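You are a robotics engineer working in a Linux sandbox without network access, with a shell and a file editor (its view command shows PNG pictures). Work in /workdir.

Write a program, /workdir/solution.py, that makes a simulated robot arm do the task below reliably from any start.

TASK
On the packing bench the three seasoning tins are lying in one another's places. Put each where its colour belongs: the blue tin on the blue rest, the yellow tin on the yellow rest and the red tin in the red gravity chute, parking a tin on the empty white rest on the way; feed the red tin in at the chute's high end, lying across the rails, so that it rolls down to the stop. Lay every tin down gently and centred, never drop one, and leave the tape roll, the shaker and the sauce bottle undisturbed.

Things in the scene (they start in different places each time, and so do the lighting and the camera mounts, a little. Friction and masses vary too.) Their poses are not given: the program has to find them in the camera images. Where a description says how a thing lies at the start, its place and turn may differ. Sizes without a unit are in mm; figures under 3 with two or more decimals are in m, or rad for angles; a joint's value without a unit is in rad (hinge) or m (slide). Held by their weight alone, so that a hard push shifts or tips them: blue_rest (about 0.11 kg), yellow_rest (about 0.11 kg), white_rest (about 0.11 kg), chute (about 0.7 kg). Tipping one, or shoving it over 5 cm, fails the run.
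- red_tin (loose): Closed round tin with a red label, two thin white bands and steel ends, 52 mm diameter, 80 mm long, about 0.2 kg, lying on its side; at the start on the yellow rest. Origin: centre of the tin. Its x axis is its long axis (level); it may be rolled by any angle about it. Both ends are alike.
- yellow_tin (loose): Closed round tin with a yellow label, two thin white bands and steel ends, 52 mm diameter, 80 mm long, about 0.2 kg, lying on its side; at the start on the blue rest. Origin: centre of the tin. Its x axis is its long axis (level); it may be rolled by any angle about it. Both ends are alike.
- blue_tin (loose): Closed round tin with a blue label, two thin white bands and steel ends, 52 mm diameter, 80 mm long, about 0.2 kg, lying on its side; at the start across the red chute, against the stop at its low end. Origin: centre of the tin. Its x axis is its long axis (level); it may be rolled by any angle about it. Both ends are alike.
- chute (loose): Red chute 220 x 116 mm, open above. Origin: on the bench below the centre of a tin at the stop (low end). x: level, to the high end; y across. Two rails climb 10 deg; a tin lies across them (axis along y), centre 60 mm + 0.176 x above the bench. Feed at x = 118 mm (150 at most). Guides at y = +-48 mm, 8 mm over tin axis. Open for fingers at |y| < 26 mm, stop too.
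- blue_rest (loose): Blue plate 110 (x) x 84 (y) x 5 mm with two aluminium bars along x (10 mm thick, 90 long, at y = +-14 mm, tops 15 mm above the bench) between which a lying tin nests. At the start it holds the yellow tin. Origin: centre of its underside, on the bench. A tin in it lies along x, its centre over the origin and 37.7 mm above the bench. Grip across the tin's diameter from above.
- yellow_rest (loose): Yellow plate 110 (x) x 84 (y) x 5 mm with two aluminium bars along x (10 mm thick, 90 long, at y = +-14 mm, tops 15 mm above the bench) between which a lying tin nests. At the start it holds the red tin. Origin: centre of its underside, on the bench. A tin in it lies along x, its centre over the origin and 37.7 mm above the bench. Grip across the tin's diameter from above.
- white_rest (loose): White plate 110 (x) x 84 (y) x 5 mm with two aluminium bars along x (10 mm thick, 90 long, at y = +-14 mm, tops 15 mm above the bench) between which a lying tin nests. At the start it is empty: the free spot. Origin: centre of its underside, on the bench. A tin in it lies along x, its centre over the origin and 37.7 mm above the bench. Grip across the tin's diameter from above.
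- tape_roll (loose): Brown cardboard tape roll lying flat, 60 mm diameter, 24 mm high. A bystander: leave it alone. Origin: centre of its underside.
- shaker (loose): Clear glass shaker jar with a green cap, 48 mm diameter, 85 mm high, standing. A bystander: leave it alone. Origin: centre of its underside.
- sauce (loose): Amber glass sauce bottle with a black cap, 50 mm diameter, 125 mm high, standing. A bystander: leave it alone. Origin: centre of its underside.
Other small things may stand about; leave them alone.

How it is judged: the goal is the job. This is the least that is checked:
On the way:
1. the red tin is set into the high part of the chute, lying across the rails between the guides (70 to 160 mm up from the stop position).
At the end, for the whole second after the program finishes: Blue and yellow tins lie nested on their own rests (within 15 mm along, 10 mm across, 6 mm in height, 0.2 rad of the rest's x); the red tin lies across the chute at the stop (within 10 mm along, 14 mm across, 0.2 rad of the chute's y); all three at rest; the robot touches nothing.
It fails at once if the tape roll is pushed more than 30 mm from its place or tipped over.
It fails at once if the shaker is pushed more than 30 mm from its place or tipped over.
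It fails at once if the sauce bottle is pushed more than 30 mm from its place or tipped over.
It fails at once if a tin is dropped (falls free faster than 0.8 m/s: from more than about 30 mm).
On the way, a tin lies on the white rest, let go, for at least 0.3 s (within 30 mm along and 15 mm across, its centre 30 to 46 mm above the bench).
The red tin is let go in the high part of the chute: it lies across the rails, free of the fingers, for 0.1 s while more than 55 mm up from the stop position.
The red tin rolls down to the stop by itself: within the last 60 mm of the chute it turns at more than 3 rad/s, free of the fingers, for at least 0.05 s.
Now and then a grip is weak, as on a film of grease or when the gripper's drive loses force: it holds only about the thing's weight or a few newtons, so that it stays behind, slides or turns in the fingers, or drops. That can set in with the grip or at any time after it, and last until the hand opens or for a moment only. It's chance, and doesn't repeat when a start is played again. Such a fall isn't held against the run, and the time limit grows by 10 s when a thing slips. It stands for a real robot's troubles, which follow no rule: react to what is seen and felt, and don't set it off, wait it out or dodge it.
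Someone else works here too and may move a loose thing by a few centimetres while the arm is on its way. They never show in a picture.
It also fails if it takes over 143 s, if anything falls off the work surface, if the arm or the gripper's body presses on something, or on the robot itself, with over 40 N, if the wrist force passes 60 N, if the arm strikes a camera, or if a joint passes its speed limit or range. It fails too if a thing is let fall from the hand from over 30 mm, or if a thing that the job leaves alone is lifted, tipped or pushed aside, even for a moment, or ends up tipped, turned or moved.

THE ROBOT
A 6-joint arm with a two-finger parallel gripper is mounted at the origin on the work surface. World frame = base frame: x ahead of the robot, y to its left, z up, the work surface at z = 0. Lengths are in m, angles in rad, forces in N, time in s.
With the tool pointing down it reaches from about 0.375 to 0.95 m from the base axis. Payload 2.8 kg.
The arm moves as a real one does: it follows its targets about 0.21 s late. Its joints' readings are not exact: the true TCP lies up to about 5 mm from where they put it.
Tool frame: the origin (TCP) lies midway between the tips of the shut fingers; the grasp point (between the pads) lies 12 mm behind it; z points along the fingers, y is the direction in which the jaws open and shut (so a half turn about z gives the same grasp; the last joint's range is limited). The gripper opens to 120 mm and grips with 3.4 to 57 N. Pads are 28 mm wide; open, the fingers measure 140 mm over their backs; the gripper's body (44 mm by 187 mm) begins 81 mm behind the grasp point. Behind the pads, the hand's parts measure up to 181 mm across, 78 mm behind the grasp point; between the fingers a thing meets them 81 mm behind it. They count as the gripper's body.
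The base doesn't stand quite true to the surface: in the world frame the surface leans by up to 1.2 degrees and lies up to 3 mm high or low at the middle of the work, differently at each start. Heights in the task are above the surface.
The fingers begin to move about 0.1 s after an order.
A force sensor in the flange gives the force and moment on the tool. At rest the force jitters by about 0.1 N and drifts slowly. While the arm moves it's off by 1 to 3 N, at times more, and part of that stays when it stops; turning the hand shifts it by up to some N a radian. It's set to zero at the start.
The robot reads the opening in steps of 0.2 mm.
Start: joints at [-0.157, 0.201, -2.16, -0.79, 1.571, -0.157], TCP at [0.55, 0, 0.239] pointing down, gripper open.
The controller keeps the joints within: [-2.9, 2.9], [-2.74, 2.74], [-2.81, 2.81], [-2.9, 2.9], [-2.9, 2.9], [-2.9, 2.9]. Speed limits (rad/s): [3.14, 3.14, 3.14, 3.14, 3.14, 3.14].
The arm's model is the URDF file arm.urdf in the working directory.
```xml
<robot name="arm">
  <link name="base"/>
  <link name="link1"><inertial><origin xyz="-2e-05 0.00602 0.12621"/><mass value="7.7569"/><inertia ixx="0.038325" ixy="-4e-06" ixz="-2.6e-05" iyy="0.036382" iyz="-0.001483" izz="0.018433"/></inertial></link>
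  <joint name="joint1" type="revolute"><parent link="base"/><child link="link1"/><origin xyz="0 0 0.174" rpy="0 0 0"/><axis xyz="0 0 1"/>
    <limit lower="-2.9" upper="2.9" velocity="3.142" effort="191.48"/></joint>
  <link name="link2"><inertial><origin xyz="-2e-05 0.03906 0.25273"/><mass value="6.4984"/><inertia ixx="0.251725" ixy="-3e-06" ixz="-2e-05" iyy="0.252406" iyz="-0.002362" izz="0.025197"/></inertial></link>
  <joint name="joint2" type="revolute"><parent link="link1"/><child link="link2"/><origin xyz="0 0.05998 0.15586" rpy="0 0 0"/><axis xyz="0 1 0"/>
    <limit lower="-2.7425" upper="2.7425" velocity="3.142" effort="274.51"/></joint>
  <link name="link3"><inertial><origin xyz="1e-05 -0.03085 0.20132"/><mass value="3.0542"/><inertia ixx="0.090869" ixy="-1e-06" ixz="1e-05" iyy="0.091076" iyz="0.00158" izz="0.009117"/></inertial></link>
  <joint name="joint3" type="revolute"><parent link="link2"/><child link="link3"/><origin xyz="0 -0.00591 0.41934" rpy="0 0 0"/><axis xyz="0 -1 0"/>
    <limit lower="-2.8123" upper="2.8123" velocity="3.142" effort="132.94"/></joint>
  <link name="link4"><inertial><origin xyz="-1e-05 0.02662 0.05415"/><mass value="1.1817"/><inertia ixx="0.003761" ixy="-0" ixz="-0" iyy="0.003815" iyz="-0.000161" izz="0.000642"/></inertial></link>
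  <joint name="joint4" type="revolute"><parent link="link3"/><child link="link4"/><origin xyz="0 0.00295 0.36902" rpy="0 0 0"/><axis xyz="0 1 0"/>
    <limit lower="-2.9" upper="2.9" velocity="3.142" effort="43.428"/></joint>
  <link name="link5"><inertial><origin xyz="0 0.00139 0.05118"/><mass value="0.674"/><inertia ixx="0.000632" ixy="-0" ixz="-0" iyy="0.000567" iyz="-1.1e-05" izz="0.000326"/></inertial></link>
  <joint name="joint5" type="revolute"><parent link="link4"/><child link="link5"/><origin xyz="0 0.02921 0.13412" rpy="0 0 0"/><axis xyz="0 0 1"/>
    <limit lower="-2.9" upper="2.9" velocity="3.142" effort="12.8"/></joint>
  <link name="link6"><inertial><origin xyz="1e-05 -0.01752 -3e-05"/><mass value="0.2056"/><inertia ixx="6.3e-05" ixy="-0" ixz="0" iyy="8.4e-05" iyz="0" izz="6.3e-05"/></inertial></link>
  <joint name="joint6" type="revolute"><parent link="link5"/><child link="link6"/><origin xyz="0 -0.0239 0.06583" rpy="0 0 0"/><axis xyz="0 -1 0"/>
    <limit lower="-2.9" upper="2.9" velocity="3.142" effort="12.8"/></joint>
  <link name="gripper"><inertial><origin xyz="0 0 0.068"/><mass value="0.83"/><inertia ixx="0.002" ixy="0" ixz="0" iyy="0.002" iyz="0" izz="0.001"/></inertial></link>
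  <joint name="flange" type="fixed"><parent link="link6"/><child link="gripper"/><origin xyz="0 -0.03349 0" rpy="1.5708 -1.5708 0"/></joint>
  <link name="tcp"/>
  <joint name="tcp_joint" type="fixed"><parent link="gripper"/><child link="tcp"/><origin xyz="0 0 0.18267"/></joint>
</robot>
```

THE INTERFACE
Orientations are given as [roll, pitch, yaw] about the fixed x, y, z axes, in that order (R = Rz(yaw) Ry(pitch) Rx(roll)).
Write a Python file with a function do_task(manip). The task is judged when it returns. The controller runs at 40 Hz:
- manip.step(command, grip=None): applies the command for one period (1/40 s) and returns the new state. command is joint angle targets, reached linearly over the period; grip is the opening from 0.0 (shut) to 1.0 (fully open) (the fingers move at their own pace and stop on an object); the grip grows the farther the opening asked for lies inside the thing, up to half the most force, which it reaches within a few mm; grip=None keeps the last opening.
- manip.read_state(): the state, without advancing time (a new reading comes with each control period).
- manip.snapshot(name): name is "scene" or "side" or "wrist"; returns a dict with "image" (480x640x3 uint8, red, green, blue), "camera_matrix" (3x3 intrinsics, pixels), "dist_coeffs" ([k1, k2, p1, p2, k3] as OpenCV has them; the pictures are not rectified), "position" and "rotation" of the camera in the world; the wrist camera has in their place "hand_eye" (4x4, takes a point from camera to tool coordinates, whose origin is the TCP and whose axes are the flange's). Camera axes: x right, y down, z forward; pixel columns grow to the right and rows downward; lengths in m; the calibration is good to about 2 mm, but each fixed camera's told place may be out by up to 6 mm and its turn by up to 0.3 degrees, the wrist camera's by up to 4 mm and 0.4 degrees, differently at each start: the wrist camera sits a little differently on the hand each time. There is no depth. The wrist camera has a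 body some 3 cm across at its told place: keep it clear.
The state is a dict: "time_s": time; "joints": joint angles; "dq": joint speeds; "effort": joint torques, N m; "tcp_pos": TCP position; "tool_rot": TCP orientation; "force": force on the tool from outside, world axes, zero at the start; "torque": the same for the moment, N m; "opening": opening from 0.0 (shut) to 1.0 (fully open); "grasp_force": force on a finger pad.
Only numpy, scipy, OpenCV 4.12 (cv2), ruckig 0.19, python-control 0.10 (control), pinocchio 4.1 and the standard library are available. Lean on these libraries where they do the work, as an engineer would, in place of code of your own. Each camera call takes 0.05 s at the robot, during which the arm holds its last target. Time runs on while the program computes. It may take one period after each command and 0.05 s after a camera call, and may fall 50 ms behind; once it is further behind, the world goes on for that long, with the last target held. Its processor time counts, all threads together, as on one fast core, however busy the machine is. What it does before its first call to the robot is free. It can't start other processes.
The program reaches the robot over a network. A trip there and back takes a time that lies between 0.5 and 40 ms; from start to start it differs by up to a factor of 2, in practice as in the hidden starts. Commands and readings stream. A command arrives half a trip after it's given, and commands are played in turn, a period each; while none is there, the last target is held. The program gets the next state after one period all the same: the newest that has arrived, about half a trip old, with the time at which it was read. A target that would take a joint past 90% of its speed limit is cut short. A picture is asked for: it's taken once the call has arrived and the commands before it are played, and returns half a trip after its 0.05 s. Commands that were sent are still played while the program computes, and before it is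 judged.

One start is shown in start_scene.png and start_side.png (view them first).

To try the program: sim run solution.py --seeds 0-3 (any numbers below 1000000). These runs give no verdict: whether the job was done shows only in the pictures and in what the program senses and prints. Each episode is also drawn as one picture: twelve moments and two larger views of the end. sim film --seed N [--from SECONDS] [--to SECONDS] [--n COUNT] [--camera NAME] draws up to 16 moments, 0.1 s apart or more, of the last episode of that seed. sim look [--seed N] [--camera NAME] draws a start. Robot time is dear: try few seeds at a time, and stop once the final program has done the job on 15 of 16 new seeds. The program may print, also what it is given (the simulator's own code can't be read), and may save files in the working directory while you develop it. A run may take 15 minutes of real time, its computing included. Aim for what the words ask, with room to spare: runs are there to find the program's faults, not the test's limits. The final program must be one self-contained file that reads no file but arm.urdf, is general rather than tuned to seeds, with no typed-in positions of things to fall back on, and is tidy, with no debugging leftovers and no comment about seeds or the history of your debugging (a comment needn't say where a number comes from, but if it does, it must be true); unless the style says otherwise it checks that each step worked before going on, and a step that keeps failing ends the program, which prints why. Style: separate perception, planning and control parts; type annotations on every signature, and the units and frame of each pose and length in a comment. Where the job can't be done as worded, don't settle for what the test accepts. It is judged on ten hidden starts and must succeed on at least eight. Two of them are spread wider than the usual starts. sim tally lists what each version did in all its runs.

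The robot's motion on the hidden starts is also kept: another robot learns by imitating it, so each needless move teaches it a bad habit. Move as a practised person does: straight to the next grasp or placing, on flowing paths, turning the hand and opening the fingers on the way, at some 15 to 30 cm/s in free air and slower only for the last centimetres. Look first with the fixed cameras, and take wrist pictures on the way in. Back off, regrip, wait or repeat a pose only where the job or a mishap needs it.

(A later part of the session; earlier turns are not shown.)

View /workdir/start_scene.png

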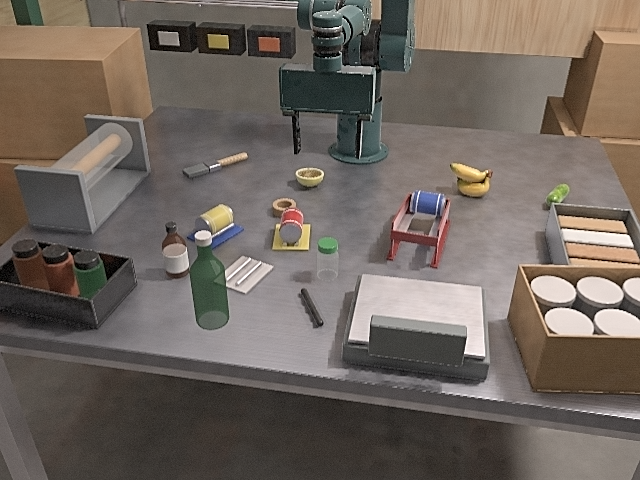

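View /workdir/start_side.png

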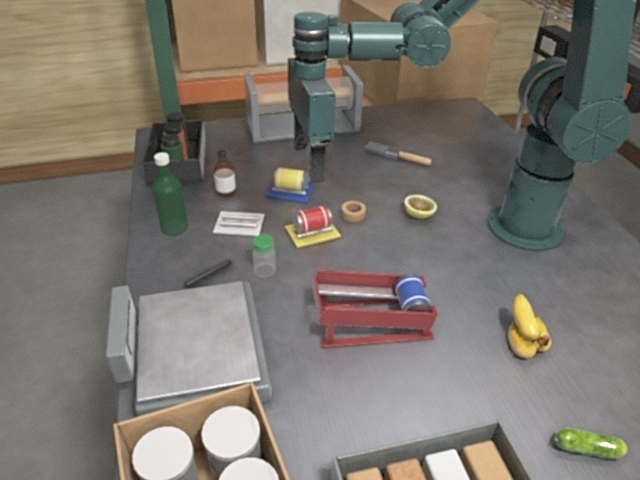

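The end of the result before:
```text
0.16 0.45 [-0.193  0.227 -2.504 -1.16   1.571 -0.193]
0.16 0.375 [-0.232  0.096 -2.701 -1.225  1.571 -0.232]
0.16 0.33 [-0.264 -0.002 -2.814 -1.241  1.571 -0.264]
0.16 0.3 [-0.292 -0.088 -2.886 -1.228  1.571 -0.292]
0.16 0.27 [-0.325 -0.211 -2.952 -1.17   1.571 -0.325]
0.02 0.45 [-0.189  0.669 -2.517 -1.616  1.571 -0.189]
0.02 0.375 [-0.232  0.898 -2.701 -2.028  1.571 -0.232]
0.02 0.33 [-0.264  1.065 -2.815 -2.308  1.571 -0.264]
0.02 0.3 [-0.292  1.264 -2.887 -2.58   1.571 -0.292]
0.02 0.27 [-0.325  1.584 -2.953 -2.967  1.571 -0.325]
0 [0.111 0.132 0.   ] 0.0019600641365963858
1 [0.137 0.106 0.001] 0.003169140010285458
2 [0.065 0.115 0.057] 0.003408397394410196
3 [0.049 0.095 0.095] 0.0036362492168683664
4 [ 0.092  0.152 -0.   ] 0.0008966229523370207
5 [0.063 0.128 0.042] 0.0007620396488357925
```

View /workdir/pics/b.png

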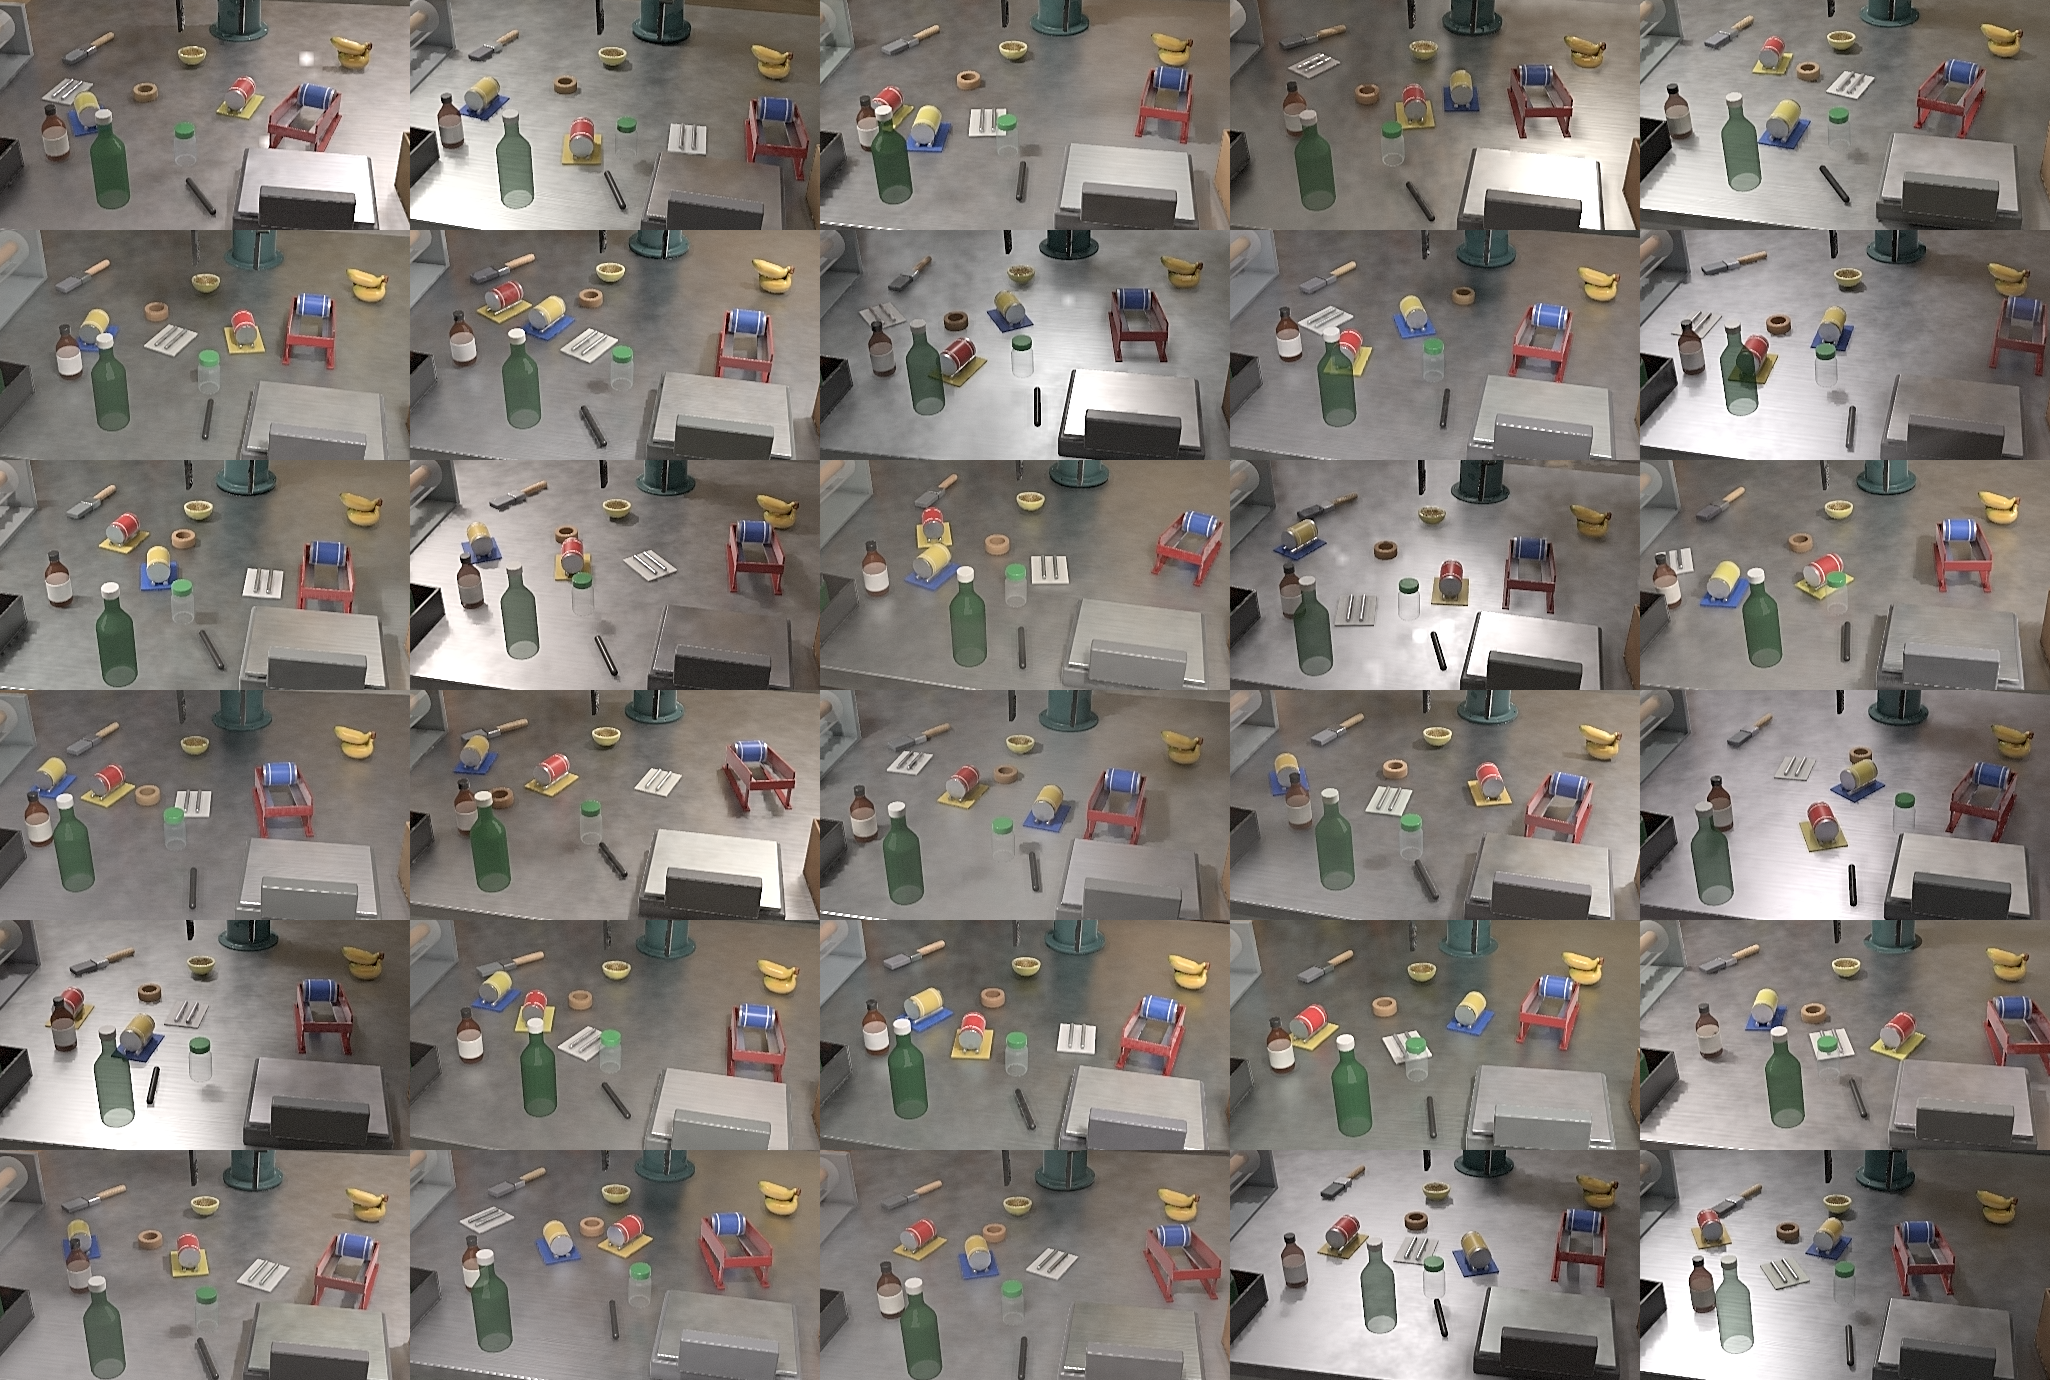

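```bash
cd /workdir; python3 - <<'E'
p='src/2_survey.py';s=open(p).read()
s=s[:s.index('def find_bottle')]+'''def find_bottle(views: Sequence[View], rests: Sequence[Array]) -> Array | None:
    """Foot of the sauce bottle (m, world) if it stands near one of the `rests` (m, world).

    It shows as a pale label under amber shoulders and a dark cap.
    """
    score = np.zeros(CELL_X.shape, np.float32)
    for view in views:
        label, shoulder, cap = (cv2.blur(top_view(view, z), (3, 3)) for z in (0.03, 0.085, 0.118))
        cues = [colour_share(2 * shoulder, AMBER),
                (label[..., 2] - shoulder[..., 2]) / 0.3, (label[..., 2] - cap[..., 2]) / 0.4,
                1.5 - 6 * np.linalg.norm(label[..., :2], axis=2),
                1.5 - 6 * np.linalg.norm(cap[..., :2], axis=2)]
        agreed = np.clip(cues, 0, 1).prod(0).astype(np.float32)
        score += np.sqrt(cv2.blur(agreed, (5, 5)).clip(0))
    distance = np.min([np.hypot(CELL_X - p[0], CELL_Y - p[1]) for p in rests], 0)
    score *= (distance > 0.075) & (distance < 0.25)
    return next((cell_point(cell) for cell in peaks(score, 1) if score[cell] > 0.9), None)


def stray_leads(views: Sequence[View], before: Sequence[View],
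                colour: int) -> list[tuple[Array, Array]]:
    """Places and heights at which this colour shows now and did not in the earlier views."""
    leads = []
    for height in (TIN_RADIUS, 0.07):
        now, then = (colour_map(v, colour, height, 0.04) for v in (views, before))
        score = now * (1 - 0.85 * np.minimum(then / (now + 1e-3), 1))
        leads += [(score[cell], cell_point(cell, height)) for cell in peaks(score, 3)]
    return [(point, HALF_TURN) for _, point in sorted(leads, key=lambda lead: -lead[0])]


'''
open(p,'w').write(s)
p='src/0_head.py';s=open(p).read()
s=s.replace('from scipy.ndimage import maximum_filter\nfrom scipy.spatial.transform import Rotation\n','from scipy.interpolate import CubicHermiteSpline\nfrom scipy.ndimage import maximum_filter\n').replace('dataclass, field','dataclass').replace('Any, Iterable','Any, Callable, Iterable')
s=s.replace('''    """The job cannot go on; the message says why."""
''','''    """The job cannot go on; the message says why."""


class Mishap(Exception):
    """A step went wrong and may be tried again."""
''')
open(p,'w').write(s)
E
cat > src/3_world.py <<'E'
# ======================================================================================
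# Perception: what is where
# ======================================================================================

NOMINAL_GRIP = make_pose((0, 0, -GRASP_DEPTH))    # pose of a well held tin, tool frame
FAIR_SUPPORT = 0.35
TRUSTED_POINTS = 30


def trusted(fit: Fit) -> bool:
    return fit.support > GOOD_SUPPORT and fit.count >= TRUSTED_POINTS


def lies_in(tin: Array, seat: Array, margin: float = 1.0) -> bool:
    """Whether a tin's pose matches a seat's, within `margin` times a snug fit."""
    offset = relative(seat, tin)
    return bool((np.abs(offset[:3, 3]) < margin * np.array([0.008, 0.006, 0.006])).all()
                and np.hypot(offset[1, 0], offset[2, 0]) < margin * 0.12)


class World:
    """Latest poses of the holders and tins, kept up to date from pictures."""

    def __init__(self, views: Sequence[View]) -> None:
        self.first_views = views
        fits = survey(views)
        for name, fit in fits.items():
            if fit.support < FAIR_SUPPORT:
                raise Failure(f"the {name} holder is not to be seen")
        self.holders = {name: fit.pose for name, fit in fits.items()}
        self.tins = {tin: self.seat(holder) for holder, tin in START.items()}
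        self.bottle = find_bottle(views, [self.holders[n][:3, 3] for n in fits if n != "chute"])
        self.grip = NOMINAL_GRIP    # pose of the held tin, tool frame
        self.jaw_centre = 0.0       # m, tool y at which the wrist camera sees a gripped tin

    def seat(self, holder: str) -> Array:
        """Pose of a tin at rest in this holder."""
        return self.holders[holder] @ resting_seat(holder)

    def holder_of(self, tin: str, margin: float) -> str | None:
        return next((h for h in self.holders if lies_in(self.tins[tin], self.seat(h), margin)), None)

    def around(self, body: Body) -> list[Placed]:
        """Everything known, but for this body."""
        things = [(HOLDERS[name], pose) for name, pose in self.holders.items()]
        things += [(TINS[name], pose) for name, pose in self.tins.items()]
        return [thing for thing in things if thing[0] is not body]

    def see_tin(self, view: View, tin: str) -> bool:
        """Updates a lying tin, and the holder under it, from a wrist picture."""
        body, holder = TINS[tin], self.holder_of(tin, 2.0)
        fit = track(view, body, self.tins[tin], self.around(body), LOOSE_FREEDOM)
        if not trusted(fit):
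            return False
        self.tins[tin] = fit.pose
        if holder is not None:
            before = self.holders[holder]
            level = make_pose(fit.pose[:3, 3], heading(self.seat(holder))
                              + wrap(heading(fit.pose) - heading(self.seat(holder))))
            self.holders[holder] = level @ np.linalg.inv(resting_seat(holder))
            if not self.see_holder(view, holder):
                moved = np.linalg.norm(self.holders[holder][:3, 3] - before[:3, 3])
                if moved > 0.025:
                    self.holders[holder] = before
        return True

    def see_holder(self, view: View, holder: str) -> bool:
        """Updates a holder from a wrist picture."""
        body = HOLDERS[holder]
        fit = track(view, body, self.holders[holder], self.around(body), HOLDER_FREEDOM)
        if trusted(fit):
            self.holders[holder] = fit.pose
        return trusted(fit)

    def see_grip(self, view: View, tin: str) -> bool:
        """Updates how the tin sits in the fingers from a wrist picture."""
        body, tool = TINS[tin], view.hand[1]
        pose, others = tool @ self.grip, self.around(body)
        fit = refine(view, body, pose, others, HELD_FREEDOM, 0.003)
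        if fit.support < 0.75:
            shifts = grid(span(0.03, 0.003), np.zeros(1), span(0.021, 0.003)) @ tool[:3, :3].T
            for pitch in span(0.9, 0.3):
                guess = tool @ make_pose((0, self.jaw_centre, -GRASP_DEPTH), pitch=pitch)
                turned = [guess @ make_pose(pitch=turn) for turn in span(0.1, 0.1)]
                found = search(view, visible_edges(view, body, guess, others), turned, shifts, 0.003)
                fit = max(fit, refine(view, body, found[1], others, HELD_FREEDOM, 0.003),
                          key=lambda f: f.support * (f.count >= TRUSTED_POINTS))
        if trusted(fit):
            self.grip = relative(tool, fit.pose)
            self.jaw_centre = float(np.clip(self.grip[1, 3], -0.006, 0.006))
        self.tins[tin] = tool @ self.grip
        return trusted(fit)

    def find_holder(self, views: Sequence[View], holder: str) -> None:
        """Looks with the fixed cameras for a holder that may have been moved."""
        body, pose = HOLDERS[holder], self.holders[holder]
        fit = fuse(views, [track(view, body, pose, self.around(body), ON_PLANE, 0.09, 0.6)
                           for view in views])
        if fit.support > GOOD_SUPPORT:
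            self.holders[holder] = fit.pose

    def find_tin(self, views: Sequence[View], tin: str) -> bool:
        """Looks with the fixed cameras for a tin that may be anywhere."""
        body = TINS[tin]
        leads = [(self.seat(h)[:3, 3], np.array([heading(self.seat(h))])) for h in self.holders]
        leads += stray_leads(views, self.first_views, COLOURS[tin])
        fit = best_of(views, body, leads, self.around(body), 0.02)
        if fit.support > FAIR_SUPPORT:
            self.tins[tin] = fit.pose
        return fit.support > FAIR_SUPPORT

    def is_in(self, views: Sequence[View], tin: str, holder: str) -> bool:
        """Whether a fixed camera shows the tin seated in the holder."""
        seat = resting_seat(holder)
        pair = HOLDERS[holder].carrying(TINS[tin], seat)
        others = [thing for thing in self.around(TINS[tin]) if thing[0] is not HOLDERS[holder]]
        for view in views:
            both = track(view, pair, self.holders[holder], others, ON_PLANE)
            under = refine(view, HOLDERS[holder], both.pose, [*others, (TINS[tin], both.pose @ seat)],
                           ON_PLANE)
            top = refine(view, TINS[tin], both.pose @ seat, [*others, (HOLDERS[holder], under.pose)],
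                         ON_PLANE)
            if min(under.support, top.support) > 0.45 and lies_in(top.pose, under.pose @ seat, 1.5):
                return True
        return False


E
cat > src/4_plan.py <<'E'
# ======================================================================================
# Planning: the order of the moves and the hand's poses
# ======================================================================================

# Parking the red tin needs the fewest trips to the chute.
MOVES = (("red", "white"), ("yellow", "yellow"), ("blue", "blue"), ("red", "chute"))
FLIP = make_pose(roll=np.pi)    # from a z-up frame to the tool's, which points down
BOTTLE_CLEARANCE = 0.045        # m, level, from the hand's body to the bottle's axis
MAX_LEAN = 0.22                 # rad


def choose_yaw(target: Array, current: float) -> float:
    """Of the hand's two yaws (rad) along this tin's axis, the one with less turning."""
    bearing = np.arctan2(target[1, 3], target[0, 3])
    options = [wrap(heading(target)) + turn for turn in (-np.pi, 0.0, np.pi)]
    return min((yaw for yaw in options if abs(yaw - bearing) < 2.2),
               key=lambda yaw: abs(yaw - current) + 0.4 * abs(yaw - bearing))


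def lean_from(bottle: Array | None, frame: Array) -> float:
    """Roll (rad) about a tin's axis, `frame`'s x, that lifts the hand's body over the bottle."""
    if bottle is None:
        return 0.0
    along, across, _ = apply(np.linalg.inv(frame), bottle)
    gap = np.hypot(max(abs(along) - 0.022, 0), max(abs(across) - 0.094, 0))
    return float(np.sign(across) * MAX_LEAN * np.clip((BOTTLE_CLEARANCE - gap) / 0.02, 0, 1))


def tool_pose(target: Array, grip: Array, yaw: float, bottle: Array | None) -> Array:
    """TCP pose, near `yaw` (rad), at which a tin with pose `grip` (tool frame) is at `target`."""
    yaw += wrap(heading(target) - yaw)
    axis = target[:3, 0] * np.sign(target[:2, 0] @ (np.cos(yaw), np.sin(yaw)))
    slope, turned = (float(-np.arcsin(z)) * (abs(z) > 0.06) for z in (axis[2], grip[2, 0]))
    roll = lean_from(bottle, make_pose(target[:3, 3], yaw))
    hand = make_pose(target[:3, 3], yaw, np.clip(slope + turned, -0.8, 0.8), roll) @ FLIP
    return hand @ make_pose(-grip[:3, 3])


E
cat > src/5_control.py <<'E'
# ======================================================================================
# Control
# ======================================================================================

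PERIOD = 1 / 40          # s
LEAD = 0.09              # s by which targets run ahead, to take the tail off the arm's lag
EXPOSURE_AGE = 0.05      # s from a picture being taken to the reading that follows it
CAMERA_HOLD = 0.075      # s for which a camera call holds up the commands
MIN_RADIUS = 0.35        # m from the base axis, where the elbow is nearly at its limit
SPEED = 0.28             # m/s in free air
TOUCH_SPEED = 0.018      # m/s while feeling for a seat
OPEN_GAP, SQUEEZE_GAP, EMPTY_GAP = 0.078, 0.042, 0.047    # m between the pads


class Glide:
    """Jerk-limited motion of some coordinates towards a goal that may change on the way."""

    def __init__(self, position: Sequence[float], acceleration: Sequence[float]) -> None:
        count = len(position)
        self.position = np.array(position, float)
        self.velocity, self.acceleration = np.zeros(count), np.zeros(count)
        self._solver, self._path = ruckig.Ruckig(count), ruckig.Trajectory(count)
        self._request = ruckig.InputParameter(count)
        self._request.max_acceleration = list(acceleration)
        self._request.max_jerk = [7.0 * a for a in acceleration]
        self._request.synchronization = ruckig.Synchronization.Phase
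        self.aim(position, np.ones(count))

    def aim(self, goal: Sequence[float], speed: Sequence[float], end_velocity: float = 0.0) -> None:
        """Heads for `goal`; with an end velocity the motion carries on through it."""
        request = self._request
        request.current_position = list(self.position)
        request.current_velocity = list(self.velocity)
        request.current_acceleration = list(self.acceleration)
        request.target_position = list(goal)
        request.target_velocity = [end_velocity] * len(goal)
        request.max_velocity = list(speed)
        self._solver.calculate(request, self._path)
        self.goal, self._clock = np.array(goal, float), 0.0

    def advance(self, dt: float) -> None:
        self._clock += dt
        self.position, self.velocity, self.acceleration = map(np.array, self._path.at_time(self._clock))

    @property
    def time_left(self) -> float:
        return self._path.duration - self._clock


class Arm:
    """Streams joint targets for a level motion and a vertical one that overlap freely."""

    def __init__(self, manip: Any, model: pin.Model) -> None:
        self._manip, self._model, self._data = manip, model, model.createData()
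        self._tcp = model.getFrameId("tcp")
        self.state = manip.read_state()
        self._history = deque([self.state], maxlen=12)
        self._joints = np.array(self.state["joints"], float)        # last target, rad
        start = self._forward(self._joints)
        self.level = Glide(self._level_of(start, 0.0), (1.0, 1.0, 5.0, 2.5, 2.5))
        self.height = Glide([start[2, 3]], [1.2])                   # TCP z, m, world
        self._level_speed = np.array([SPEED, SPEED, 1.5, 0.8, 0.8])
        self._gap = self._gap_goal = self.gap                       # m, as ordered
        self._gap_speed = 0.0                                       # m/s
        self._owed = 0.0                                            # s lost to a picture
        self.carrying = False

    @property
    def gap(self) -> float:
        """Measured opening (m)."""
        return self.state["opening"] * MAX_GAP

    @property
    def z(self) -> float:
        """Ordered height of the TCP (m, world)."""
        return float(self.height.position[0])

    @property
    def yaw(self) -> float:
        """Ordered yaw of the hand (rad, world)."""
        return float(self.level.position[2])

    def lift_force(self, count: int) -> float:
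        """Upward force on the tool (N), as the median of the last readings."""
        return float(np.median([state["force"][2] for state in list(self._history)[-count:]]))

    @staticmethod
    def _level_of(tool: Array, near_yaw: float) -> Array:
        """x, y (m), yaw, pitch and roll (rad) of a TCP pose, as the level motion counts them."""
        roll, pitch, yaw = pin.rpy.matrixToRpy((tool @ FLIP)[:3, :3])
        return np.array([*tool[:2, 3], near_yaw + wrap(yaw - near_yaw, 2 * np.pi), pitch, roll])

    def _forward(self, joints: Array) -> Array:
        """TCP pose at these joint angles (rad)."""
        pin.framesForwardKinematics(self._model, self._data, joints)
        return self._data.oMf[self._tcp].homogeneous.copy()

    def _inverse(self, tool: Array) -> Array:
        """Joint angles (rad) next to the last target for a TCP pose."""
        joints = self._joints.copy()
        for _ in range(3):
            now = self._forward(joints)
            error = np.r_[tool[:3, 3] - now[:3, 3], pin.log3(tool[:3, :3] @ now[:3, :3].T)]
            jacobian = pin.computeFrameJacobian(self._model, self._data, joints, self._tcp,
                                                pin.LOCAL_WORLD_ALIGNED)
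            joints += np.linalg.solve(jacobian, error)
        low, high = self._model.lowerPositionLimit, self._model.upperPositionLimit
        if (joints < low + 0.02).any() or (joints > high - 0.02).any():
            raise Failure("the next pose lies outside the joints' range")
        return joints

    def steer(self, tool: Array, yaw: float) -> None:
        """Heads for the point above this TCP pose, turning to its angles near `yaw` (rad)."""
        goal = self._level_of(tool, yaw)
        way = np.abs(goal[:2] - self.level.position[:2]) + 1e-9
        if np.linalg.norm(self.level.velocity[:2]) < 0.02:
            self._level_speed[:2] = SPEED * way.max() / np.linalg.norm(way)
        self.level.aim(goal, self._level_speed)

    def halt(self) -> None:
        """Brings the level motion to a stop."""
        self.level.aim(self.level.position + 0.2 * self.level.velocity, self._level_speed)

    def go_to_height(self, z: float, speed: float = SPEED, end_velocity: float = 0.0) -> None:
        """Heads for a TCP height (m, world); speeds in m/s."""
        self.height.aim([z], [speed], end_velocity)

    def stay_at_height(self, z: float) -> None:
        """Holds a TCP height (m, world) from now on, without a run-out."""
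        self.height = Glide([z], [1.2])

    def set_gap(self, gap: float, speed: float = 0.25) -> None:
        """Moves the fingers to an opening (m) at a speed (m/s) while the arm goes on."""
        self._gap_goal, self._gap_speed = gap, speed

    def tick(self, ahead: float = 0.0) -> None:
        """Plays one period, skipping `ahead` (s) further along the path."""
        dt, self._owed = PERIOD + ahead + self._owed, 0.0
        for glide in (self.level, self.height):
            glide.advance(dt)
        x, y, yaw, pitch, roll = self.level.position + LEAD * self.level.velocity
        z = self.z + LEAD * self.height.velocity[0]
        outward = max(1.0, MIN_RADIUS / np.hypot(x, y))
        self._joints = self._inverse(make_pose((x * outward, y * outward, z), yaw, pitch, roll) @ FLIP)
        self._gap += np.clip(self._gap_goal - self._gap, -self._gap_speed * dt, self._gap_speed * dt)
        self._record(self._manip.step(self._joints, float(np.clip(self._gap / MAX_GAP, 0, 1))))
        if self.carrying and self.gap < EMPTY_GAP:
            self.carrying = False
            raise Mishap("the tin slipped out of the fingers")

    def run_until(self, done: Callable[[], bool], timeout: float = 8.0) -> bool:
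        """Plays periods until `done` holds; false if `timeout` (s) passes first."""
        for _ in range(round(timeout / PERIOD)):
            if done():
                return True
            self.tick()
        return done()

    def wait(self, duration: float) -> None:
        self.run_until(lambda: False, duration)

    def _record(self, state: dict[str, Any]) -> None:
        self.state = state
        if state["time_s"] > self._history[-1]["time_s"]:
            self._history.append(state)

    def look(self, camera: str) -> View:
        """Takes a picture; the path is led and caught up around it so that the arm flows on."""
        self.tick(CAMERA_HOLD / 2)
        shot = self._manip.snapshot(camera)
        self._owed = CAMERA_HOLD / 2
        self._record(self._manip.read_state())
        times, joints, speeds = (np.array([state[key] for state in self._history])
                                 for key in ("time_s", "joints", "dq"))
        tool = self._forward(CubicHermiteSpline(times, joints, speeds)(times[-1] - EXPOSURE_AGE))
        pose = (tool @ shot["hand_eye"] if camera == "wrist"
                else make_pose(shot["position"], *shot["rotation"][::-1]))
        return View(shot, pose, (hand_body(round(self.gap * 1000)), tool))

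    def fixed_views(self) -> list[View]:
        return [self.look("side"), self.look("scene")]


E
cat > src/6_job.py <<'E'
# ======================================================================================
# The job: perception, planning and control put together
# ======================================================================================

CRUISE = 0.160           # m, TCP above the bench: a carried tin clears the sauce bottle
CLEAR = 0.046            # m above a grasp or a seat from which the hand may move sideways
LAST_LOOK = 0.078        # m above a grasp or a seat at which the last picture is taken
FEEL_FROM, FEEL_TO = 0.004, -0.012    # m above a seat between which it is felt for
TOUCH_FORCE, BUMP_FORCE = 3.0, 9.0    # N
FIRM_GRIP = 8.0          # N on a pad
ATTEMPTS = 5
TIME_LIMIT = 135.0       # s


class Job:
    """Moves the tins one by one, checking each step and mending what goes wrong."""

    def __init__(self, arm: Arm) -> None:
        self.arm = arm
        self.world = World(arm.fixed_views())
        self.clear_z = -np.inf    # m, world: TCP height at which the hand is free of its last place

    def run(self) -> None:
        for tin, holder in MOVES:
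            self.transfer(tin, holder)
        for _ in range(ATTEMPTS):
            astray = self.inspect()
            if astray is None:
                return
            print(f"the {astray} tin is not in its place")
            self.relocate(astray)
            self.transfer(astray, HOME[astray])
        raise Failure("the tins do not stay in their places")

    def transfer(self, tin: str, holder: str) -> None:
        for _ in range(ATTEMPTS):
            try:
                if not self.arm.carrying:
                    self.pick(tin)
                self.place(tin, holder)
                return
            except Mishap as mishap:
                print(f"{tin} tin to {holder}: {mishap}")
                self.recover(tin)
                if holder != "chute" and not self.arm.carrying and self.is_seated(tin, holder):
                    return
        raise Failure(f"the {tin} tin could not be put on the {holder} holder")

    def cruise_z(self) -> float:
        """TCP height for level moves (m, world)."""
        return CRUISE + float(np.mean([pose[2, 3] for pose in self.world.holders.values()]))

    def approach(self, target: Callable[[], Array], grip: Callable[[], Array],
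                 see: Callable[[View], bool]) -> Array:
        """Arcs over to just above a tin or a seat, correcting from wrist pictures on the way.

        `target` gives the tin's or seat's pose, `grip` the tin's pose in the tool frame, and
        `see` updates both.  Returns the TCP pose to end at; the hand is still on its way down.
        """
        arm = self.arm
        if arm.state["time_s"] > TIME_LIMIT:
            raise Failure("time has run out")
        yaw = choose_yaw(target(), arm.yaw)

        def aim() -> Array:
            goal = tool_pose(target(), grip(), yaw, self.world.bottle)
            if not MIN_RADIUS < np.hypot(*goal[:2, 3]) < 0.95:
                raise Failure("the next place is out of the arm's reach")
            arm.steer(goal, yaw)
            return goal

        if np.linalg.norm(target()[:2, 3] - arm.level.position[:2]) > 0.04:
            arm.go_to_height(self.cruise_z())
            arm.run_until(lambda: arm.z > min(self.clear_z, self.cruise_z() - 0.01))
            aim()
            arm.run_until(lambda: arm.level.time_left < 0.5)
            see(arm.look("wrist"))
        goal = aim()
        arm.run_until(lambda: arm.level.time_left < 0.4)
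        arm.go_to_height(goal[2, 3] + CLEAR)
        for _ in range(3):
            arm.run_until(lambda: arm.z < goal[2, 3] + LAST_LOOK and arm.level.time_left < 0.12)
            if not see(arm.look("wrist")):
                raise Mishap("the wrist camera does not find it where it was")
            before, goal = goal, aim()
            self.clear_z = goal[2, 3] + CLEAR
            shift = np.linalg.norm(goal[:2, 3] - before[:2, 3])
            if shift > 0.006 or arm.level.time_left > 0.35:
                arm.go_to_height(self.clear_z)
                arm.run_until(lambda: arm.level.time_left < 0.2)
            if shift < 0.015:
                return goal
        raise Mishap("it keeps moving")

    def descend(self, z: float, end_velocity: float = 0.0) -> None:
        """Goes down to a TCP height (m, world), giving way if the hand meets something."""
        arm = self.arm
        free = arm.lift_force(10)
        arm.go_to_height(z, 0.13, end_velocity)
        arm.run_until(lambda: arm.height.time_left <= 0 or arm.lift_force(1) > free + BUMP_FORCE)
        if arm.height.time_left > 0:
            arm.stay_at_height(arm.state["tcp_pos"][2] + 0.005)
            raise Mishap("the hand met something on the way down")

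    def pick(self, tin: str) -> None:
        arm, world = self.arm, self.world
        arm.set_gap(OPEN_GAP)
        world.grip = make_pose((0, world.jaw_centre, -GRASP_DEPTH))
        goal = self.approach(lambda: world.tins[tin], lambda: world.grip,
                             lambda view: world.see_tin(view, tin))
        self.descend(goal[2, 3])
        arm.set_gap(SQUEEZE_GAP, 0.14)
        arm.run_until(lambda: arm.state["grasp_force"] > 2 * FIRM_GRIP or arm.gap < EMPTY_GAP, 0.8)
        if arm.state["grasp_force"] < FIRM_GRIP or abs(arm.gap - 2 * TIN_RADIUS) > 0.005:
            raise Mishap("the fingers got no firm hold")
        arm.carrying = True

    def place(self, tin: str, holder: str) -> None:
        arm, world = self.arm, self.world
        seat = FEED_SEAT if holder == "chute" else REST_SEAT

        def see(view: View) -> bool:
            held = world.see_grip(view, tin)
            return world.see_holder(view, holder) and held

        goal = self.approach(lambda: world.holders[holder] @ seat, lambda: world.grip, see)
        self.descend(goal[2, 3] + FEEL_FROM, -TOUCH_SPEED)
        free = arm.lift_force(10)
        arm.run_until(lambda: arm.lift_force(2) > free + TOUCH_FORCE or arm.z < goal[2, 3] + FEEL_TO)
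        arm.stay_at_height(arm.state["tcp_pos"][2])
        if see(arm.look("wrist")) and not lies_in(world.tins[tin], world.holders[holder] @ seat):
            raise Mishap("the tin does not sit in its seat")
        arm.carrying = False
        arm.set_gap(OPEN_GAP)
        if not arm.run_until(lambda: arm.gap > 2 * TIN_RADIUS + 0.002, 1.0):
            raise Failure("the fingers do not open")
        world.tins[tin] = world.seat(holder)

    def rise(self, z: float) -> None:
        """Stops the level motion and comes up to at least this TCP height (m, world)."""
        arm = self.arm
        arm.halt()
        arm.go_to_height(max(z, arm.z + 0.15 * arm.height.velocity[0]))
        arm.run_until(lambda: max(arm.height.time_left, arm.level.time_left) <= 0)

    def recover(self, tin: str) -> None:
        """After a mishap, gets clear and finds out anew where things are."""
        arm = self.arm
        try:
            if arm.carrying:
                self.rise(self.clear_z + 0.05)
                views = arm.fixed_views()
                self.world.see_grip(arm.look("wrist"), tin)
                for holder in HOLDERS:
                    self.world.find_holder(views, holder)
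                return
        except Mishap as mishap:
            print(f"{tin} tin: {mishap}")
        arm.set_gap(OPEN_GAP)
        arm.halt()
        arm.run_until(lambda: arm.gap > 2 * TIN_RADIUS + 0.002 or arm.z > self.clear_z, 1.0)
        self.rise(self.clear_z + 0.04)
        self.relocate(tin)

    def relocate(self, tin: str) -> None:
        """Finds a tin that is out of the hand, once it has stopped rolling."""
        arm, world = self.arm, self.world
        if world.holder_of(tin, 2.0) and world.see_tin(arm.look("wrist"), tin):
            return
        del world.tins[tin]
        last = None
        for _ in range(12):
            views = arm.fixed_views()
            for holder in HOLDERS:
                world.find_holder(views, holder)
            if world.find_tin(views, tin):
                here = world.tins[tin][:3, 3]
                if last is not None and np.linalg.norm(here - last) < 0.008:
                    return
                last = here
            else:
                self.rise(self.cruise_z() + 0.06)
            arm.wait(0.1)
        raise Failure(f"the {tin} tin is not to be found at rest")

    def is_seated(self, tin: str, holder: str) -> bool:
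        return (self.world.holder_of(tin, 3.0) == holder
                and self.world.is_in(self.arm.fixed_views(), tin, holder))

    def inspect(self) -> str | None:
        """Lifts the hand clear and names a tin that is not at home, if there is one."""
        self.rise(self.clear_z + 0.06)
        astray = list(HOME)
        for _ in range(3):
            self.arm.wait(0.25)
            views = self.arm.fixed_views()
            astray = [tin for tin in astray if not self.world.is_in(views, tin, HOME[tin])]
            if not astray:
                return None
        return astray[0]


def do_task(manip: Any) -> None:
    """Sorts the tins, or stops and prints why it cannot."""
    model = pin.buildModelFromUrdf("arm.urdf")
    try:
        Job(Arm(manip, model)).run()
    except Failure as failure:
        print(f"stopped: {failure}")
    else:
        print("all three tins are in their places")
E
cat > harness.txt <<'E'


# ---- development logging ----
import pickle as _pk, time as _tm
_do=do_task; _L={'steps':[],'shots':[],'ev':[]}
class _M:
    def __init__(s,m): s.m=m; s.t=0
    def step(s,q,g=None):
        r=s.m.step(q,g); s.t=r['time_s']; _L['steps'].append((np.array(q),g,r)); return r
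    def read_state(s): r=s.m.read_state(); s.t=r['time_s']; return r
    def snapshot(s,n): r=s.m.snapshot(n); _L['shots'].append(dict(name=n,shot=r,t=s.t)); return r
_m=None
def _wrap(cls,name,fn):
    o=getattr(cls,name)
    def w(self,*a,**k):
        t=_tm.process_time(); r=o(self,*a,**k); fn(self,a,r,_tm.process_time()-t); return r
    setattr(cls,name,w)
def _f(p): return '(%.1f %.1f %.1f y%.3f p%.3f)'%(*(p[:3,3]*1e3),heading(p),p[2,0])
def _ev(x): _L['ev'].append('%6.2f #%d %s'%(_m.t,len(_L['shots'])-1,x))
_last=[None]
_r=refine
def refine(*a,**k):
    f=_r(*a,**k); _last[0]=f; return f
def _st(w): _L['shots'][-1].update(holders=dict(w.holders),tins=dict(w.tins))
_wrap(Arm,'look',lambda s,a,r,t:_L['shots'][-1].update(pose=r.pose,tool=r.hand[1],gap=s.gap))
_t=track
def track(view,body,pose,others,fr,*a):
    f=_t(view,body,pose,others,fr,*a)
    n=[k+'_tin' for k,b in TINS.items() if b is body]+[k for k,b in HOLDERS.items() if b is body]+['pair']
    _ev('   track %s %s s=%.2f n=%d d=%s tcpz=%.0f'%(n[0],_f(f.pose),f.support,f.count,np.round((f.pose[:3,3]-pose[:3,3])*1e3,1),view.hand[1][2,3]*1e3)); return f
_wrap(World,'__init__',lambda s,a,r,t:(_st(s),_ev('survey %s bottle %s %.2fs'%({k:_f(p) for k,p in s.holders.items()},s.bottle,t))))
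_wrap(World,'see_tin',lambda s,a,r,t:_st(s))
_wrap(World,'see_holder',lambda s,a,r,t:_st(s))
_wrap(World,'see_grip',lambda s,a,r,t:(_st(s),_ev('   grip %s %s s=%.2f n=%d %.3fs'%(r,_f(s.grip),_last[0].support,_last[0].count,t))))
_wrap(World,'find_tin',lambda s,a,r,t:(_st(s),_ev('find_tin %s %s %.2fs'%(r,_f(s.tins[a[1]]) if r else '',t))))
_wrap(World,'is_in',lambda s,a,r,t:(_st(s),_ev('is_in %s %s s=%.2f'%(a[1:],r,_last[0].support))))
_wrap(Job,'pick',lambda s,a,r,t:_ev('PICKED %s gap %.1f F %.1f'%(a,s.arm.gap*1e3,s.arm.state['grasp_force'])))
_wrap(Job,'place',lambda s,a,r,t:_ev('PLACED %s'%(a,)))
_wrap(Job,'approach',lambda s,a,r,t:_ev('goal %s roll %.2f'%(_f(r),s.arm.level.goal[4])))
_wrap(Arm,'stay_at_height',lambda s,a,r,t:_ev('stay z=%.1f Fz=%.1f'%(a[0]*1e3,s.lift_force(1))))
_li=lies_in
def lies_in(t,s,margin=1.0):
    r=_li(t,s,margin)
    if margin<1.6: _ev('   lies_in %s %s'%(r,_f(relative(s,t))))
    return r
import builtins as _b
def print(*a): _ev('PRINT '+' '.join(map(str,a))); _b.print('%.2f'%_m.t,*a)
def do_task(manip):
    global _m; _m=_M(manip)
    try: _do(_m)
    finally:
        tag=int(abs([s for s in _L['shots'] if s['name']=='scene'][0]['shot']['position'][0])*1e7)%100000
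        _pk.dump(_L,open(f'data/run_{tag}.pkl','wb')); _b.print('TAG',tag)
E
cat > go.sh <<'E'
#!/bin/bash
# usage: go.sh SEEDS
cd /workdir; python3 -c "import dev" && cat solution.py harness.txt > logged.py && sim run logged.py --seeds $1 > out.txt; cat out.txt
python3 - <<'P'
import re,os
s=None
for l in open('out.txt'):
    m=re.match(r'seed (\d+):',l)
    if m: s=m[1]
    m=re.search(r'TAG (\d+)',l)
    if m: os.replace(f'data/run_{m[1]}.pkl',f'data/r{s}.pkl')
P
E
cat > ev.py <<'E'
import pickle,sys
for s in sys.argv[1:]: print('\n'.join(pickle.load(open(f'data/r{s}.pkl','rb'))['ev']))
E
chmod +x go.sh; cat > t5.py <<'E'
from dev import *
for i in range(10):
    d=pickle.load(open(f'data/s{i}.pkl','rb'));V=[mkview(d[n],d['state']) for n in('side','scene')]
    w=World(V);print(i,w.bottle,[w.is_in(V,t,h) for h,t in START.items()],[w.is_in(V,t,h) for t,h in HOME.items()])
E
python3 t5.py && ./go.sh 0 && python3 ev.py 0
```

```text
0 [ 0.712 -0.288  0.   ] [True, True, True] [False, False, False]
1 [ 0.716 -0.344  0.   ] [True, True, True] [False, True, False]
2 [ 0.708 -0.348  0.   ] [True, True, True] [False, False, False]
3 [ 0.66 -0.42  0.  ] [True, True, True] [False, True, False]
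4 [ 0.688 -0.356  0.   ] [True, True, True] [False, False, False]
5 [ 0.676 -0.388  0.   ] [True, True, True] [False, False, False]
6 [ 0.7   -0.304  0.   ] [True, True, True] [False, True, False]
7 None [True, True, True] [False, False, False]
8 [ 0.676 -0.348  0.   ] [True, False, True] [False, False, False]
9 [ 0.72  -0.344  0.   ] [True, True, True] [False, True, False]
seed 0: ran (33.21 s, 1.08 s of it while the program computed)
  peaks (forces smoothed over 0.04 s; joint_speed as a share of its limit): {'wrist_N': 12.08, 'joint_speed': 0.42}
  printed:
    6.64 red tin to white: the tin does not sit in its seat
    31.75 all three tins are in their places
    TAG 64223
seed 0 drawn, picture: /workdir/pics/film_12_0.png
1 run
  0.20 #1 survey {'chute': '(425.9 255.7 3.0 y-0.285 p-0.000)', 'yellow': '(429.5 14.0 3.1 y2.544 p0.000)', 'blue': '(628.7 -49.9 2.2 y0.269 p0.000)', 'white': '(575.9 -385.4 -0.2 y2.502 p0.000)'} bottle [ 0.712 -0.288  0.   ] 0.26s
  0.91 #2    track red_tin (426.8 12.8 34.4 y2.534 p0.033) s=0.90 n=241 d=[-2.6 -1.2 -6.4] tcpz=212
  0.91 #2    track yellow (429.1 12.3 -0.5 y2.548 p0.000) s=0.83 n=152 d=[ 2.3 -0.5  2.8] tcpz=212
  1.58 #3    track red_tin (430.2 12.0 39.3 y2.543 p-0.014) s=0.92 n=241 d=[ 3.4 -0.7  4.8] tcpz=120
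  1.58 #3    track yellow (430.5 12.4 0.5 y2.543 p0.001) s=0.97 n=120 d=[ 0.3  0.4 -1. ] tcpz=120
  1.58 #3 goal (430.2 12.0 27.3 y-0.599 p0.000) roll 0.00
  2.61 #3 PICKED ('red',) gap 51.4 F 28.5
  4.51 #4    grip True (-0.6 0.5 -11.0 y-0.000 p0.002) s=0.81 n=156 0.008s
  4.51 #4    track white (573.7 -389.5 1.9 y2.491 p0.000) s=0.81 n=232 d=[-2.2 -4.1  2. ] tcpz=160
  5.04 #5    grip True (-0.6 0.5 -11.0 y-0.001 p0.002) s=0.76 n=173 0.008s
  5.04 #5    track white (573.1 -390.8 6.1 y2.488 p-0.000) s=0.82 n=153 d=[-0.6 -1.3  4.2] tcpz=121
  5.04 #5 goal (573.8 -390.8 32.8 y-0.654 p0.000) roll 0.00
  6.54 #5 stay z=23.1 Fz=-2.2
  6.64 #6    grip True (-0.5 0.4 -11.1 y-0.001 p0.001) s=0.76 n=181 0.008s
  6.64 #6    track white (573.4 -392.4 8.2 y2.490 p-0.000) s=0.79 n=107 d=[ 0.3 -1.6  2.1] tcpz=23
  6.64 #6    lies_in False (0.7 -0.9 -12.2 y3.140 p-0.000)
  6.64 #6 PRINT red tin to white: the tin does not sit in its seat
  7.67 #9    grip True (-0.6 0.5 -11.0 y-0.001 p0.002) s=0.83 n=173 0.004s
  7.67 #9    track white (580.6 -362.1 8.2 y2.491 p-0.000) s=0.96 n=280 d=[ 7.2 30.2 -0. ] tcpz=126
  7.67 #9    track white (578.3 -385.8 8.2 y2.505 p-0.000) s=0.90 n=281 d=[ 4.9  6.6 -0. ] tcpz=127
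  7.67 #9    track yellow (432.8 12.8 0.5 y2.546 p0.001) s=0.92 n=227 d=[ 2.3  0.4 -0. ] tcpz=126
  7.67 #9    track yellow (412.4 11.1 0.5 y2.574 p0.001) s=0.86 n=217 d=[-18.1  -1.3  -0. ] tcpz=127
  7.67 #9    track blue (633.2 -47.8 2.2 y0.280 p0.000) s=0.82 n=135 d=[4.5 2.1 0. ] tcpz=126
  7.67 #9    track blue (617.2 -52.5 2.2 y0.267 p0.000) s=0.87 n=125 d=[-11.5  -2.6   0. ] tcpz=127
  7.67 #9    track chute (427.5 254.9 3.0 y-0.281 p0.000) s=0.90 n=329 d=[ 1.6 -0.8  0. ] tcpz=126
  7.67 #9    track chute (409.7 258.7 3.0 y-0.295 p0.000) s=0.65 n=286 d=[-16.2   2.9   0. ] tcpz=127
  8.22 #10    grip True (-0.5 0.5 -11.1 y-0.001 p0.002) s=0.78 n=172 0.004s
  8.22 #10    track white (573.5 -390.2 -0.5 y2.490 p0.000) s=0.89 n=140 d=[-4.9 -8.7 -5.4] tcpz=124
  8.32 #10 goal (574.2 -390.1 26.1 y-0.651 p0.000) roll 0.00
  9.59 #10 stay z=22.4 Fz=4.4
  9.69 #11    grip True (-0.7 0.4 -11.0 y-0.001 p0.009) s=0.78 n=185 0.007s
  9.69 #11    track white (574.4 -390.8 -4.9 y2.491 p0.001) s=0.94 n=106 d=[ 0.9 -0.6 -4.4] tcpz=22
  9.69 #11    lies_in True (-0.7 0.4 0.6 y3.141 p-0.002)
  9.87 #11 PLACED ('red', 'white')
 11.52 #12    track yellow_tin (626.4 -53.1 37.7 y0.269 p0.008) s=0.90 n=253 d=[-2.3 -3.3 -2.1] tcpz=163
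 11.52 #12    track blue (628.8 -51.6 -0.7 y0.272 p0.000) s=0.99 n=104 d=[ 2.5  1.5 -0.7] tcpz=163
 12.17 #13    track yellow_tin (627.7 -53.8 40.2 y0.274 p0.034) s=0.90 n=229 d=[ 1.3 -0.7  2.5] tcpz=125
 12.17 #13    track blue (628.7 -53.0 -1.6 y0.273 p-0.001) s=0.98 n=123 d=[ 1.   0.8 -4.1] tcpz=125
 12.17 #13 goal (627.6 -53.4 28.2 y0.274 p0.000) roll -0.00
 13.22 #13 PICKED ('yellow',) gap 51.4 F 28.5
 14.37 #14    grip True (-1.6 0.4 -8.9 y0.001 p-0.006) s=0.00 n=0 0.078s
 14.37 #14    track yellow (430.1 13.5 3.4 y2.159 p0.000) s=0.00 n=0 d=[0. 0. 0.] tcpz=160
 14.98 #15    grip True (-1.5 0.4 -9.0 y0.002 p-0.007) s=0.78 n=172 0.007s
 14.98 #15    track yellow (430.3 12.2 -0.3 y2.541 p0.000) s=0.98 n=97 d=[ 0.2 -1.3 -3.7] tcpz=129
 14.98 #15 goal (431.8 11.7 28.4 y-0.600 p0.000) roll 0.00
 15.93 #15 stay z=31.2 Fz=5.4
 16.03 #16    grip True (-2.0 0.5 -8.5 y0.001 p0.008) s=0.47 n=73 0.072s
 16.03 #16    track yellow (431.4 12.5 0.8 y2.536 p0.001) s=0.87 n=61 d=[1.1 0.3 1.1] tcpz=31
 16.03 #16    lies_in True (-0.2 -0.7 0.8 y-3.134 p0.000)
 16.29 #16 PLACED ('yellow', 'yellow')
 17.94 #17    track blue_tin (425.6 250.7 61.2 y1.276 p0.013) s=0.90 n=234 d=[-0.3 -5.  -1.8] tcpz=163
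 17.94 #17    track chute (424.7 252.6 3.7 y-0.290 p-0.000) s=0.56 n=91 d=[-0.9  1.9  2.5] tcpz=163
 18.49 #18    track blue_tin (426.6 249.0 61.7 y1.274 p0.013) s=0.90 n=221 d=[ 1.  -1.6  0.6] tcpz=143
 18.49 #18    track chute (427.1 251.4 3.6 y-0.290 p-0.002) s=0.83 n=134 d=[0.6 2.4 1.8] tcpz=143
 18.49 #18 goal (426.1 249.2 49.7 y1.274 p0.000) roll -0.00
 19.54 #18 PICKED ('blue',) gap 51.4 F 28.5
 21.19 #19    grip True (0.6 0.6 -12.9 y-0.005 p-0.009) s=0.19 n=28 0.077s
 21.19 #19    track blue (629.1 -55.0 -3.9 y0.274 p-0.001) s=0.89 n=181 d=[ 0.5 -2.  -2.3] tcpz=160
 21.84 #20    grip True (1.2 0.5 -13.5 y-0.006 p-0.016) s=0.00 n=0 0.074s
 21.84 #20    track blue (628.5 -52.7 -4.3 y0.270 p-0.002) s=0.95 n=110 d=[-0.6  2.2 -0.3] tcpz=115
 21.84 #20 goal (627.4 -52.7 20.0 y0.270 p0.000) roll -0.00
 22.76 #20 stay z=24.3 Fz=3.1
 22.86 #21    grip True (0.9 0.5 -13.1 y-0.005 p-0.002) s=0.25 n=92 0.070s
 22.86 #21    track blue (629.6 -53.0 -1.3 y0.278 p-0.001) s=0.84 n=62 d=[ 1.  -0.2  3. ] tcpz=24
 22.86 #21    lies_in True (0.2 -0.4 0.9 y-0.003 p0.008)
 23.12 #21 PLACED ('blue', 'blue')
 24.72 #22    track red_tin (574.0 -393.1 29.9 y2.486 p0.022) s=0.97 n=228 d=[-0.5 -2.3 -2.9] tcpz=164
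 24.72 #22    track white (574.0 -390.9 -4.7 y2.489 p0.001) s=0.99 n=172 d=[0.1 2.2 3.2] tcpz=164
 25.27 #23    track red_tin (574.7 -391.1 31.1 y2.488 p0.013) s=0.94 n=241 d=[0.7 2.  1.3] tcpz=122
 25.27 #23    track white (574.6 -390.3 -5.2 y2.489 p0.002) s=0.99 n=181 d=[-0.1  0.9  1.4] tcpz=122
 25.27 #23 goal (575.0 -390.7 19.1 y-0.653 p0.000) roll 0.00
 26.34 #23 PICKED ('red',) gap 51.4 F 28.5
 28.92 #24    grip True (1.4 0.4 -14.6 y-0.004 p-0.006) s=0.82 n=158 0.007s
 28.92 #24    track chute (422.2 253.4 4.3 y-0.290 p-0.002) s=0.57 n=105 d=[-4.9  2.   0.7] tcpz=162
 29.32 #25    grip True (0.8 0.5 -13.9 y-0.005 p0.003) s=0.76 n=159 0.008s
 29.32 #25    track chute (423.9 252.8 3.3 y-0.286 p-0.002) s=0.85 n=161 d=[ 1.7 -0.6 -1.1] tcpz=151
 29.32 #25 goal (536.4 218.5 69.9 y1.284 p0.000) roll -0.00
 30.25 #25 stay z=69.8 Fz=1.9
 30.35 #26    grip True (0.2 0.5 -13.4 y-0.004 p0.000) s=0.77 n=163 0.008s
 30.35 #26    track chute (424.9 252.4 4.5 y-0.289 p-0.003) s=0.81 n=142 d=[ 1.1 -0.4  1.3] tcpz=70
 30.35 #26    lies_in True (0.7 -0.1 -1.9 y0.007 p-0.001)
 30.52 #26 PLACED ('red', 'chute')
 31.75 #28    track pair (423.1 258.0 4.5 y-0.280 p-0.003) s=0.87 n=298 d=[-1.8  5.6  0. ] tcpz=174
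 31.75 #28    lies_in True (2.6 0.9 0.0 y-0.087 p-0.000)
 31.75 #28 is_in ('red', 'chute') True s=0.66
 31.75 #28    track pair (434.9 14.1 0.8 y2.521 p0.001) s=0.82 n=165 d=[ 3.5  1.6 -0. ] tcpz=174
 31.75 #28    lies_in True (-1.7 0.7 -0.0 y-0.043 p0.000)
 31.75 #28 is_in ('yellow', 'yellow') True s=0.74
 31.75 #28    track pair (633.4 -49.9 -1.3 y0.273 p-0.001) s=0.80 n=216 d=[ 3.9  3.  -0. ] tcpz=174
 31.75 #28    lies_in True (-1.1 0.3 0.0 y-0.077 p0.000)
 31.75 #28 is_in ('blue', 'blue') True s=0.61
 31.75 #28 PRINT all three tins are in their places
```

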